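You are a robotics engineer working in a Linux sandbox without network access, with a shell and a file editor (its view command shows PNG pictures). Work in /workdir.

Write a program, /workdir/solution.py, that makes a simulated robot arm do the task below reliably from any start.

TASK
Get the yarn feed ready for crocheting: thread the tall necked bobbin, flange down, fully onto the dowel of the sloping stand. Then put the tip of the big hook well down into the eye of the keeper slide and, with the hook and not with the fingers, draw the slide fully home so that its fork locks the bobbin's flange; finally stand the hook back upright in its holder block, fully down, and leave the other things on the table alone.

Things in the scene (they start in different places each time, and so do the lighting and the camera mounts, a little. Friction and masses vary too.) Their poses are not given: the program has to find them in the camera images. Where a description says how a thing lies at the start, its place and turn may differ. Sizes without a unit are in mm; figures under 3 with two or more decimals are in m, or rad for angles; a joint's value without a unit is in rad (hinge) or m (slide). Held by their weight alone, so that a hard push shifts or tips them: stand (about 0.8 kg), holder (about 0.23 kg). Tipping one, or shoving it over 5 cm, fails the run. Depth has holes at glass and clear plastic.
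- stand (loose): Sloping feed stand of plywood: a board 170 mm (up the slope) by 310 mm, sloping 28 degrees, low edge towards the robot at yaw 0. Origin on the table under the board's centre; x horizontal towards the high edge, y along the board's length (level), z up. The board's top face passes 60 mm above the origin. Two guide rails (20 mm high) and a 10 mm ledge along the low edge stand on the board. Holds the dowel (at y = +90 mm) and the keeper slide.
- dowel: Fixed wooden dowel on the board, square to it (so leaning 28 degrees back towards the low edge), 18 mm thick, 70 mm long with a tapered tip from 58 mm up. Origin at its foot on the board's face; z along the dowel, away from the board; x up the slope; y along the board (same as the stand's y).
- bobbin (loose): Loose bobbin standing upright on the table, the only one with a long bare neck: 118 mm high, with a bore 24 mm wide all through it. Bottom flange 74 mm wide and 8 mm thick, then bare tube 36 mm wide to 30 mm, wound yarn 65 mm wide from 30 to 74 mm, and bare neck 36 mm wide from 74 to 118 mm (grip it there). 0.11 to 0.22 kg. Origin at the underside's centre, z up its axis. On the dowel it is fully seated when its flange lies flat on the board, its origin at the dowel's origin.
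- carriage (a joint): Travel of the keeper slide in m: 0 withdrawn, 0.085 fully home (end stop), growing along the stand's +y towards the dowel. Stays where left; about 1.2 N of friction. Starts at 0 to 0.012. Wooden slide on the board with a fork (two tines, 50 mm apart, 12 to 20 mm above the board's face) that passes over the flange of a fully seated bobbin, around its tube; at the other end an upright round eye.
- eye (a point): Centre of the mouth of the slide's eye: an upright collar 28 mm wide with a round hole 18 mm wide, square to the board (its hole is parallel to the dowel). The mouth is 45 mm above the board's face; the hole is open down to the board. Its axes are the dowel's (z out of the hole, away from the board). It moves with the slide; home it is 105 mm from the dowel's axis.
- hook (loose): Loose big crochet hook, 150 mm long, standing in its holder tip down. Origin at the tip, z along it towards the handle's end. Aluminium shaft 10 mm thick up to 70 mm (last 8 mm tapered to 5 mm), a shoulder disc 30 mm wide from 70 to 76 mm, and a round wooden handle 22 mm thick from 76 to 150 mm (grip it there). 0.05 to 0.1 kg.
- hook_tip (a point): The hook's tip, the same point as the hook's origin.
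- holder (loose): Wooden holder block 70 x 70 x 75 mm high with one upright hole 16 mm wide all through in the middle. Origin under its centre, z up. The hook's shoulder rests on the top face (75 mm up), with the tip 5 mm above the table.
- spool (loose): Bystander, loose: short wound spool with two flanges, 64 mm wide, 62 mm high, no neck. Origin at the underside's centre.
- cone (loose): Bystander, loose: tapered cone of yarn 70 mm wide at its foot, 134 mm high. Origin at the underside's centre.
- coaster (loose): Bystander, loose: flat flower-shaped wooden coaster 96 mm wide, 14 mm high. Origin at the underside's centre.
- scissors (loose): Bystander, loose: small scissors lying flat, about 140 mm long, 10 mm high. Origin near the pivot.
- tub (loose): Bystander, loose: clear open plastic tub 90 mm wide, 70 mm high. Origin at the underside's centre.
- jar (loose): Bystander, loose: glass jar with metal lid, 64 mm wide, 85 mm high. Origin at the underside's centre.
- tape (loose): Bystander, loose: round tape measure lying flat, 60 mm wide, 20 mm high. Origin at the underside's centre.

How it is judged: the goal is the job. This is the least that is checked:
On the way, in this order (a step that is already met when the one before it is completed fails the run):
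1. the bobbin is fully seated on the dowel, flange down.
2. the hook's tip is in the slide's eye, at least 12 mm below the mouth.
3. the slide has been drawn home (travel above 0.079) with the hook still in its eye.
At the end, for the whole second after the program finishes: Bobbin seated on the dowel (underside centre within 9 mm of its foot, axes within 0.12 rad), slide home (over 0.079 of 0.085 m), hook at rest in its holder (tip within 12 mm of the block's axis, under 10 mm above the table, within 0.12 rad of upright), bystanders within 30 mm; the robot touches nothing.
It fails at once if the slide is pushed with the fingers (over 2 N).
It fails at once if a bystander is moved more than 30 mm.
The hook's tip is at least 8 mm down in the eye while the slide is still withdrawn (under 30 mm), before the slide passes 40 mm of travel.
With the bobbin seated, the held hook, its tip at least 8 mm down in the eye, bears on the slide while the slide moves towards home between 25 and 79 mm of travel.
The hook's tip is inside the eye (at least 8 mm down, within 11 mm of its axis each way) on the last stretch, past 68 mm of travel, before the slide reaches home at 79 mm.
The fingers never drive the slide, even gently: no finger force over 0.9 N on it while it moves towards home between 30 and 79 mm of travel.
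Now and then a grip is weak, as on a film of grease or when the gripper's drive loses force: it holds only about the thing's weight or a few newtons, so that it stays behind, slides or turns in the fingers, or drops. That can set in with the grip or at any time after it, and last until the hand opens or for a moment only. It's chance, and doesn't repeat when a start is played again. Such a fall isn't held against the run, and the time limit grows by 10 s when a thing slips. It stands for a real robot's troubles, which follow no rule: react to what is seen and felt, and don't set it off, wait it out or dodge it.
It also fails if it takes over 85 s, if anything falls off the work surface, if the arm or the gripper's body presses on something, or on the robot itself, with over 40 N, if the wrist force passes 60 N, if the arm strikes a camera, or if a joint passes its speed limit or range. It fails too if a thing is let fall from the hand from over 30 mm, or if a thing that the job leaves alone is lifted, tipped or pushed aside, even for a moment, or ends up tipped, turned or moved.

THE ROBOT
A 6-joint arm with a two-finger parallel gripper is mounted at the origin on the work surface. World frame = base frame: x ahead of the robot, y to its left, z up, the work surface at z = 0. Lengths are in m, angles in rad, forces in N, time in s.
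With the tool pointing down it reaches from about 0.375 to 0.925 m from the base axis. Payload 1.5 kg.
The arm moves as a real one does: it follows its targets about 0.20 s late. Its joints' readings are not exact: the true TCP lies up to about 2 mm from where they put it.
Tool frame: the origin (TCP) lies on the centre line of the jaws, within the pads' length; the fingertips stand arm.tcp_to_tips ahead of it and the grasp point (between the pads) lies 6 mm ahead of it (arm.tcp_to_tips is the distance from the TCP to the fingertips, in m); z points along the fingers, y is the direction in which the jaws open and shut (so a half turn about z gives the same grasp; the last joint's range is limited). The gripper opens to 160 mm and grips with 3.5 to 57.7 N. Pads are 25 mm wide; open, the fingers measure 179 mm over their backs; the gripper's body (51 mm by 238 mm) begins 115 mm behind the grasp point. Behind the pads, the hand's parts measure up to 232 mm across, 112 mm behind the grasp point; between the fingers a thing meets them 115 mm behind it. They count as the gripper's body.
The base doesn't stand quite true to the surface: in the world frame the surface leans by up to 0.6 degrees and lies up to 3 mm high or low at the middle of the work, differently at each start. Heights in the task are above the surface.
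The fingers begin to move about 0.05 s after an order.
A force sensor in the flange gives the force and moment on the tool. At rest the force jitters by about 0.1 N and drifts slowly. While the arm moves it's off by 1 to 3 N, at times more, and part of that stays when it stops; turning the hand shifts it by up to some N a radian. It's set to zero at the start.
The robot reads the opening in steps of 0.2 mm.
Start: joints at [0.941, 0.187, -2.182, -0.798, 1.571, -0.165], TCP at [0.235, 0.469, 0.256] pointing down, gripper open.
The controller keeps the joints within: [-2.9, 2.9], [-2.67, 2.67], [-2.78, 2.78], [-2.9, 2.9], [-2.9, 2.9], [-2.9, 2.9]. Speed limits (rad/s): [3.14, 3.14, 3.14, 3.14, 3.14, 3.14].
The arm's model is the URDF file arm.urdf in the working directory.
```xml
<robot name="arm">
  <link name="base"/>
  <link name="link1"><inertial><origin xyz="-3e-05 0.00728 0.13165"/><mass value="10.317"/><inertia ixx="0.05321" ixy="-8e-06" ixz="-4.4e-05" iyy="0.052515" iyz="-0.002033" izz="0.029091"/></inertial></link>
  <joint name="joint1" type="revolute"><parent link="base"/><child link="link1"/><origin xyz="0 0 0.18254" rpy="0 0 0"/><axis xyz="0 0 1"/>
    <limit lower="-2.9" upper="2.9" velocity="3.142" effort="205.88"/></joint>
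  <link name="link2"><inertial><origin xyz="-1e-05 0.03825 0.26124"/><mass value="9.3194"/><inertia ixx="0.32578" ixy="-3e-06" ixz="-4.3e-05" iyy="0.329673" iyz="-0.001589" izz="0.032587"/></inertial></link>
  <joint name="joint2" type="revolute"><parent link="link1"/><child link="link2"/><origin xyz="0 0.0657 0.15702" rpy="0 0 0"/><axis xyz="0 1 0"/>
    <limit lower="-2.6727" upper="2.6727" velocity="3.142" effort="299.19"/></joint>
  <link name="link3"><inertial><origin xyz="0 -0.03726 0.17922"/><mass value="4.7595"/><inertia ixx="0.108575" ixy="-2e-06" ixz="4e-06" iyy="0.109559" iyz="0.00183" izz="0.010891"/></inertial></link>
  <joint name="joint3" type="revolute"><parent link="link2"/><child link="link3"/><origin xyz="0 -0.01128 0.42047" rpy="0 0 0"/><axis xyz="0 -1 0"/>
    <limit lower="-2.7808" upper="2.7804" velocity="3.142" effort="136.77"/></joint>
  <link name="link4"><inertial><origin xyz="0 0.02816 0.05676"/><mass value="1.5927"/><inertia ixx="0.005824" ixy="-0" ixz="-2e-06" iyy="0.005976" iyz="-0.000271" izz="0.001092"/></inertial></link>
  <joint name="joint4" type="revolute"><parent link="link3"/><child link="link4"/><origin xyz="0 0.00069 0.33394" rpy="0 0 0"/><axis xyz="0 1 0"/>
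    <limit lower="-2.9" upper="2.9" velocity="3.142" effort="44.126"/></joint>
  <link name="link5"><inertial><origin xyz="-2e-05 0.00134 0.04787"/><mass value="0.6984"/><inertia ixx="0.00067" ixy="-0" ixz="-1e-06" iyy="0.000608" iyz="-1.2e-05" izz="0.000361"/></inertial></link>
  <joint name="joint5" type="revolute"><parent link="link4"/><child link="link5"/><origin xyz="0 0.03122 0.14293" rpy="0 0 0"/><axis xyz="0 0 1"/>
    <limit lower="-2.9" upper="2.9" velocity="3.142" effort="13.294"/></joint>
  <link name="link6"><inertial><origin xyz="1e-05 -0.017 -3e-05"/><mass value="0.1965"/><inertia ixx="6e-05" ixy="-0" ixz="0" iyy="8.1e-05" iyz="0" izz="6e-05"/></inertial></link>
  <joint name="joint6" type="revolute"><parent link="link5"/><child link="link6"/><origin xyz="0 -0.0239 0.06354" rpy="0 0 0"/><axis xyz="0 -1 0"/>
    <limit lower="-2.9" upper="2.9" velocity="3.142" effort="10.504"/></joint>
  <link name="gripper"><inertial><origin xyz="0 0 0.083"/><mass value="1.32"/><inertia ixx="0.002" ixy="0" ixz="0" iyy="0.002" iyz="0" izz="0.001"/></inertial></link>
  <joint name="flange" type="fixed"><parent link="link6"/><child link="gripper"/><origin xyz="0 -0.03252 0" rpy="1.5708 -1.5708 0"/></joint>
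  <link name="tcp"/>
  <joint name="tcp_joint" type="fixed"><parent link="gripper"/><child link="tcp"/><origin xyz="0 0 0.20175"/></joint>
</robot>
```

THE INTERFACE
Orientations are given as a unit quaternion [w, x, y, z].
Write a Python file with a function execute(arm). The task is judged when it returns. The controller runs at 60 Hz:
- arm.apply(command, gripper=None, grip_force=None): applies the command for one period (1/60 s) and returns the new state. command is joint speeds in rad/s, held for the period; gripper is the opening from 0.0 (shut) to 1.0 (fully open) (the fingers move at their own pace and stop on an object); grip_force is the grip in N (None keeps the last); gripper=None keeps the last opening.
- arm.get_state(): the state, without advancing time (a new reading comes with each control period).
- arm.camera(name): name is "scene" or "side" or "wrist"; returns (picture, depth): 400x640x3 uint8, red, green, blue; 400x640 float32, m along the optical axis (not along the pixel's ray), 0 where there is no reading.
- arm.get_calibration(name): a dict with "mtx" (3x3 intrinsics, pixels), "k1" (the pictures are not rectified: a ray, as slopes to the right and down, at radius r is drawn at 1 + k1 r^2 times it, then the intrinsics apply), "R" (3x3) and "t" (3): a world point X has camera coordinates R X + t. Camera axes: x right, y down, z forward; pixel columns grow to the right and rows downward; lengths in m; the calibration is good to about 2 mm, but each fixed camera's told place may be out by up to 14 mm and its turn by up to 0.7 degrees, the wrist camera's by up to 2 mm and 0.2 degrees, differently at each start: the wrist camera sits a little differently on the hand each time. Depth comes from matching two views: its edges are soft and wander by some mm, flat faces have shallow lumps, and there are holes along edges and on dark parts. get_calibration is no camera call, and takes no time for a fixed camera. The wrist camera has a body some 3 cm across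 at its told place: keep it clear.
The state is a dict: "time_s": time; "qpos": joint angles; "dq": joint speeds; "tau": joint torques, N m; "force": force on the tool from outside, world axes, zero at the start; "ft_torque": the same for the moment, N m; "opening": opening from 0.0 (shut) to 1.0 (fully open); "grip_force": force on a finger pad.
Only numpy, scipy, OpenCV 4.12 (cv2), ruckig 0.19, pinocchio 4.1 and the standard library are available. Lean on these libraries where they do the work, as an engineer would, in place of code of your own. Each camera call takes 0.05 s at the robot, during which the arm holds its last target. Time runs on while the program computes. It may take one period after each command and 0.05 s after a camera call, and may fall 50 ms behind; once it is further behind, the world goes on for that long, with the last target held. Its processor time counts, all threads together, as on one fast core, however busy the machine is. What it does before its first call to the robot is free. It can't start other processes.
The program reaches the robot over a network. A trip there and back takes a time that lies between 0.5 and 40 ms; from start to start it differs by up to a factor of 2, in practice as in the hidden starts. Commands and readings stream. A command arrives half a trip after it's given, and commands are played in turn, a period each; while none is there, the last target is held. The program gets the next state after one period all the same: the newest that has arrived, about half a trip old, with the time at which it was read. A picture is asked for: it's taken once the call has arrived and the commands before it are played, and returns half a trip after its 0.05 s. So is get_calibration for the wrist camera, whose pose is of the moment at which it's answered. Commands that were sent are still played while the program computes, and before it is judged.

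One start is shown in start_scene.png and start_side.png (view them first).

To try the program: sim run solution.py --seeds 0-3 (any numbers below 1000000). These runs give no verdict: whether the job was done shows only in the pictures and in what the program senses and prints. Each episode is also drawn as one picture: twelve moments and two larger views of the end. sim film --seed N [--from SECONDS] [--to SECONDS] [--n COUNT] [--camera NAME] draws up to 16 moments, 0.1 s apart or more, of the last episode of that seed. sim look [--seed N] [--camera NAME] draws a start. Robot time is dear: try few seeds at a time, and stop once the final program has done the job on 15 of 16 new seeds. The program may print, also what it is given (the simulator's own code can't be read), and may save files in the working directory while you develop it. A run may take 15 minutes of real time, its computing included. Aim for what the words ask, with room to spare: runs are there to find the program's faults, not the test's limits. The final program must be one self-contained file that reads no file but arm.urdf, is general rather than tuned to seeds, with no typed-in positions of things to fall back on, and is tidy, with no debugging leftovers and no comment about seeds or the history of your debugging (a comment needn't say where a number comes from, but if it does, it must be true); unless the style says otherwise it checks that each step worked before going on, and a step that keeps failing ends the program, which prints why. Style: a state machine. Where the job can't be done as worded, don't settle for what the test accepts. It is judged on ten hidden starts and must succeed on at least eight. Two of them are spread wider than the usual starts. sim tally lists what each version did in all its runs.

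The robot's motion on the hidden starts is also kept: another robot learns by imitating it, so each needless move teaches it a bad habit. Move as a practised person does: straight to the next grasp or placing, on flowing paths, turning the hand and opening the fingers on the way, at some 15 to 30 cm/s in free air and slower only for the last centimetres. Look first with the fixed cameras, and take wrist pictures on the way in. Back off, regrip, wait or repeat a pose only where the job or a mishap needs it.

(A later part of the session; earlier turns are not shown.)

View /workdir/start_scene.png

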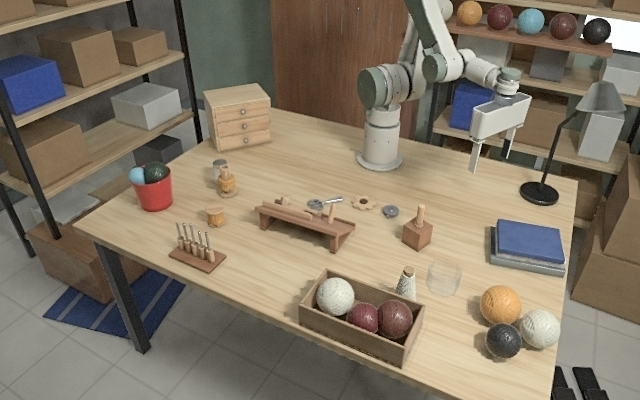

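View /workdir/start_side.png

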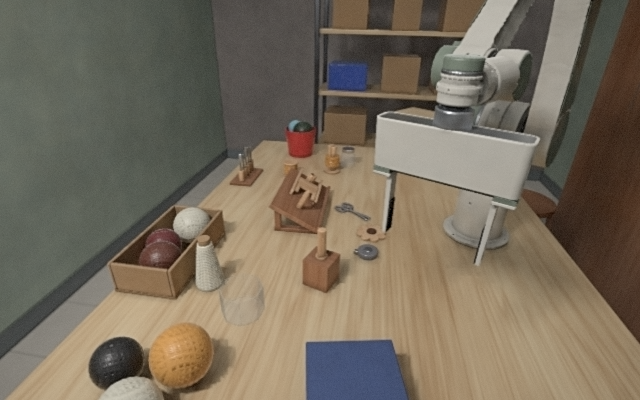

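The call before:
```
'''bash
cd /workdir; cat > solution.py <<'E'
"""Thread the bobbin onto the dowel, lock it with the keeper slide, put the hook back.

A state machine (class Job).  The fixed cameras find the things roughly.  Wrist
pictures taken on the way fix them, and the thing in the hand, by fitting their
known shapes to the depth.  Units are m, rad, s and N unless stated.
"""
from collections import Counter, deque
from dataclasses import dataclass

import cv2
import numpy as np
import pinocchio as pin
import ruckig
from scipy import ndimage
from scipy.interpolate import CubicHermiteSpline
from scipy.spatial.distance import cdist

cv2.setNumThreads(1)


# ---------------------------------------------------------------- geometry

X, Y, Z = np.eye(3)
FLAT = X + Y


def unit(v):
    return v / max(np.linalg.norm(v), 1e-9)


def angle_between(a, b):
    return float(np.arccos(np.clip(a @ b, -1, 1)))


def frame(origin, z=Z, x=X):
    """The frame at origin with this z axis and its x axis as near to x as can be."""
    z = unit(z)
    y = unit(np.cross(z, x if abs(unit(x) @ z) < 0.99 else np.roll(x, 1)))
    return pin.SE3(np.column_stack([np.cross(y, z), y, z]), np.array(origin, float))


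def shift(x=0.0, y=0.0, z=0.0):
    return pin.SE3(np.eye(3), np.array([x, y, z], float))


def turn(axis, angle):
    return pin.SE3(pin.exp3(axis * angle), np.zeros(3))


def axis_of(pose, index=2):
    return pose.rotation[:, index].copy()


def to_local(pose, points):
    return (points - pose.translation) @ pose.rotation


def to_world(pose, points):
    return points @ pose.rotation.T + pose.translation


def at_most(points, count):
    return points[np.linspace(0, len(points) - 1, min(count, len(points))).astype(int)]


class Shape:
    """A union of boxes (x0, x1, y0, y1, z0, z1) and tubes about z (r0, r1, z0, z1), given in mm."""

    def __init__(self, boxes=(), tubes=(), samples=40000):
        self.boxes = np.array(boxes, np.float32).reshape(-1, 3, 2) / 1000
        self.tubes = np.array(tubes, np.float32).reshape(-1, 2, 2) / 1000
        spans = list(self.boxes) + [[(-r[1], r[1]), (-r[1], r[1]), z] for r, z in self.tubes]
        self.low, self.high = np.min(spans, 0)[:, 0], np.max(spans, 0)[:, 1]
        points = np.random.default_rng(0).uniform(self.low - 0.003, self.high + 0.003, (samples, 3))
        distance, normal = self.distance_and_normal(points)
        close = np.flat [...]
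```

```text
000 [2.503 2.307] [2.476 1.888] [ 0.587 -0.007] [0.437 0.246] [ 0.545 -0.363] [25. 15.] [ 25. -17.] 0.37 0.011
001 [2.608 2.422] [2.228 1.671] [0.46  0.164] [ 0.515 -0.306] [0.495 0.412] [ 32. -15.] [32. 20.] 0.36 0.028
002 [2.559 2.43 ] [2.387 1.744] [0.524 0.001] [ 0.54  -0.326] [0.492 0.38 ] [ 25. -16.] [25. 19.] 0.39 0.011
003 [2.566 2.362] [2.652 1.905] [0.619 0.122] [0.476 0.241] [ 0.527 -0.402] [25. 13.] [ 25. -19.] 0.33 0.009
004 [2.603 2.411] [2.606 2.235] [0.615 0.084] [0.445 0.41 ] [ 0.425 -0.337] [25. 21.] [ 25. -19.] 0.3 0.009
005 [2.608 2.192] [2.418 1.934] [0.612 0.046] [0.412 0.411] [ 0.611 -0.307] [25. 22.] [ 25. -13.] 0.33 0.009
006 [2.716 2.409] [2.363 1.515] [0.648 0.003] [ 0.454 -0.245] [0.57  0.402] [ 25. -14.] [25. 18.] 0.31 0.011
007 [2.814 2.267] [2.324 1.942] [0.68 0.05] [ 0.536 -0.438] [0.545 0.303] [ 25. -20.] [25. 15.] 0.28 0.006
008 [2.569 2.266] [2.412 1.627] [0.559 0.038] [0.473 0.363] [ 0.5   -0.442] [25. 19.] [ 25. -21.] 0.25 0.009
009 [2.82  2.301] [2.369 1.984] [0.625 0.096] [ 0.482 -0.244] [0.534 0.246] [ 25. -13.] [25. 12.] 0.26 0.007
010 [2.703 2.336] [2.66  1.943] [0.529 0.148] [0.497 0.428] [ 0.486 -0.231] [25. 20.] [ 25. -13.] 0.26 0.007
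011 [2.394 2.297] [2.633 2.383] [0.545 0.033] [0.368 0.36 ] [ 0.382 -0.466] [25. 22.] [ 25. -25.] 0.24 0.009
012 [2.78  2.286] [2.393 1.889] [0.701 0.035] [ 0.42  -0.242] [0.428 0.403] [ 25. -15.] [25. 22.] 0.29 0.007
013 [2.649 2.261] [2.537 1.905] [0.634 0.111] [0.5   0.368] [ 0.473 -0.353] [25. 18.] [ 25. -18.] 0.27 0.007
014 [2.624 2.426] [2.067 1.776] the bobbin cannot be reached
015 [2.739 2.347] [2.547 2.004] [0.592 0.214] [0.43  0.301] [ 0.451 -0.243] [25. 18.] [ 25. -14.] 0.26 0.008
016 [2.791 2.468] [2.417 2.012] [0.597 0.112] [ 0.545 -0.253] [0.381 0.315] [ 25. -12.] [25. 20.] 0.33 0.009
017 [2.782 2.272] [2.288 1.521] [ 0.621 -0.063] [ 0.505 -0.375] [0.352 0.253] [ 25. -18.] [25. 18.] 0.29 0.009
018 [2.621 2.283] [2.317 2.004] [0.654 0.161] [ 0.377 -0.364] [0.435 0.394] [ 25. -22.] [25. 21.] 0.29 0.007
019 [2.582 2.268] [2.461 2.436] [0.501 0.161] [ 0.479 -0.301] [0.566 0.348] [ 25. -16.] [32. 16.] 0.29 0.016
020 [2.601 2.273] [2.107 1.975] [0.477 0.184] [ 0.38  -0.358] [0.515 0.388] [ 25. -22.] [32. 18.] 0.26 0.017
021 [2.493 2.348] [2.664 1.869] [ 0.504 -0.001] [0.553 0.215] [ 0.567 -0.323] [25. 11.] [ 25. -15.] 0.27 0.007
022 [2.437 2.357] [2.365 1.929] [0.605 0.14 ] [ 0.443 -0.219] [0.465 0.373] [ 25. -13.] [25. 19.] 0.27 0.008
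023 [2.717 2.3  ] [2.333 1.849] [0.533 0.125] [ 0.558 -0.366] [0.416 0.285] [ 25. -17.] [25. 17.] 0.27 0.008
024 [2.62  2.414] [2.51  1.787] [0.522 0.113] [0.51 0.42] [ 0.425 -0.227] [25. 20.] [ 25. -14.] 0.28 0.008
025 [2.453 2.351] [2.455 2.063] [0.542 0.   ] [0.461 0.448] [0.388 0.612] [25. 22.] [25. 29.] 0.29 0.007
026 [2.351 2.273] [2.299 1.933] [0.569 0.151] [ 0.439 -0.215] [0.576 0.363] [ 25. -13.] [25. 16.] 0.27 0.008
027 [2.562 2.168] [2.306 1.577] [0.512 0.084] [ 0.486 -0.217] [0.466 0.344] [ 25. -12.] [25. 18.] 0.27 0.007
[ 0.051 -0.784  0.2  ] [ 0.295 -0.489  0.225] 188
[0.069 0.705 0.421] [0.104 0.808 0.45 ] 26
```

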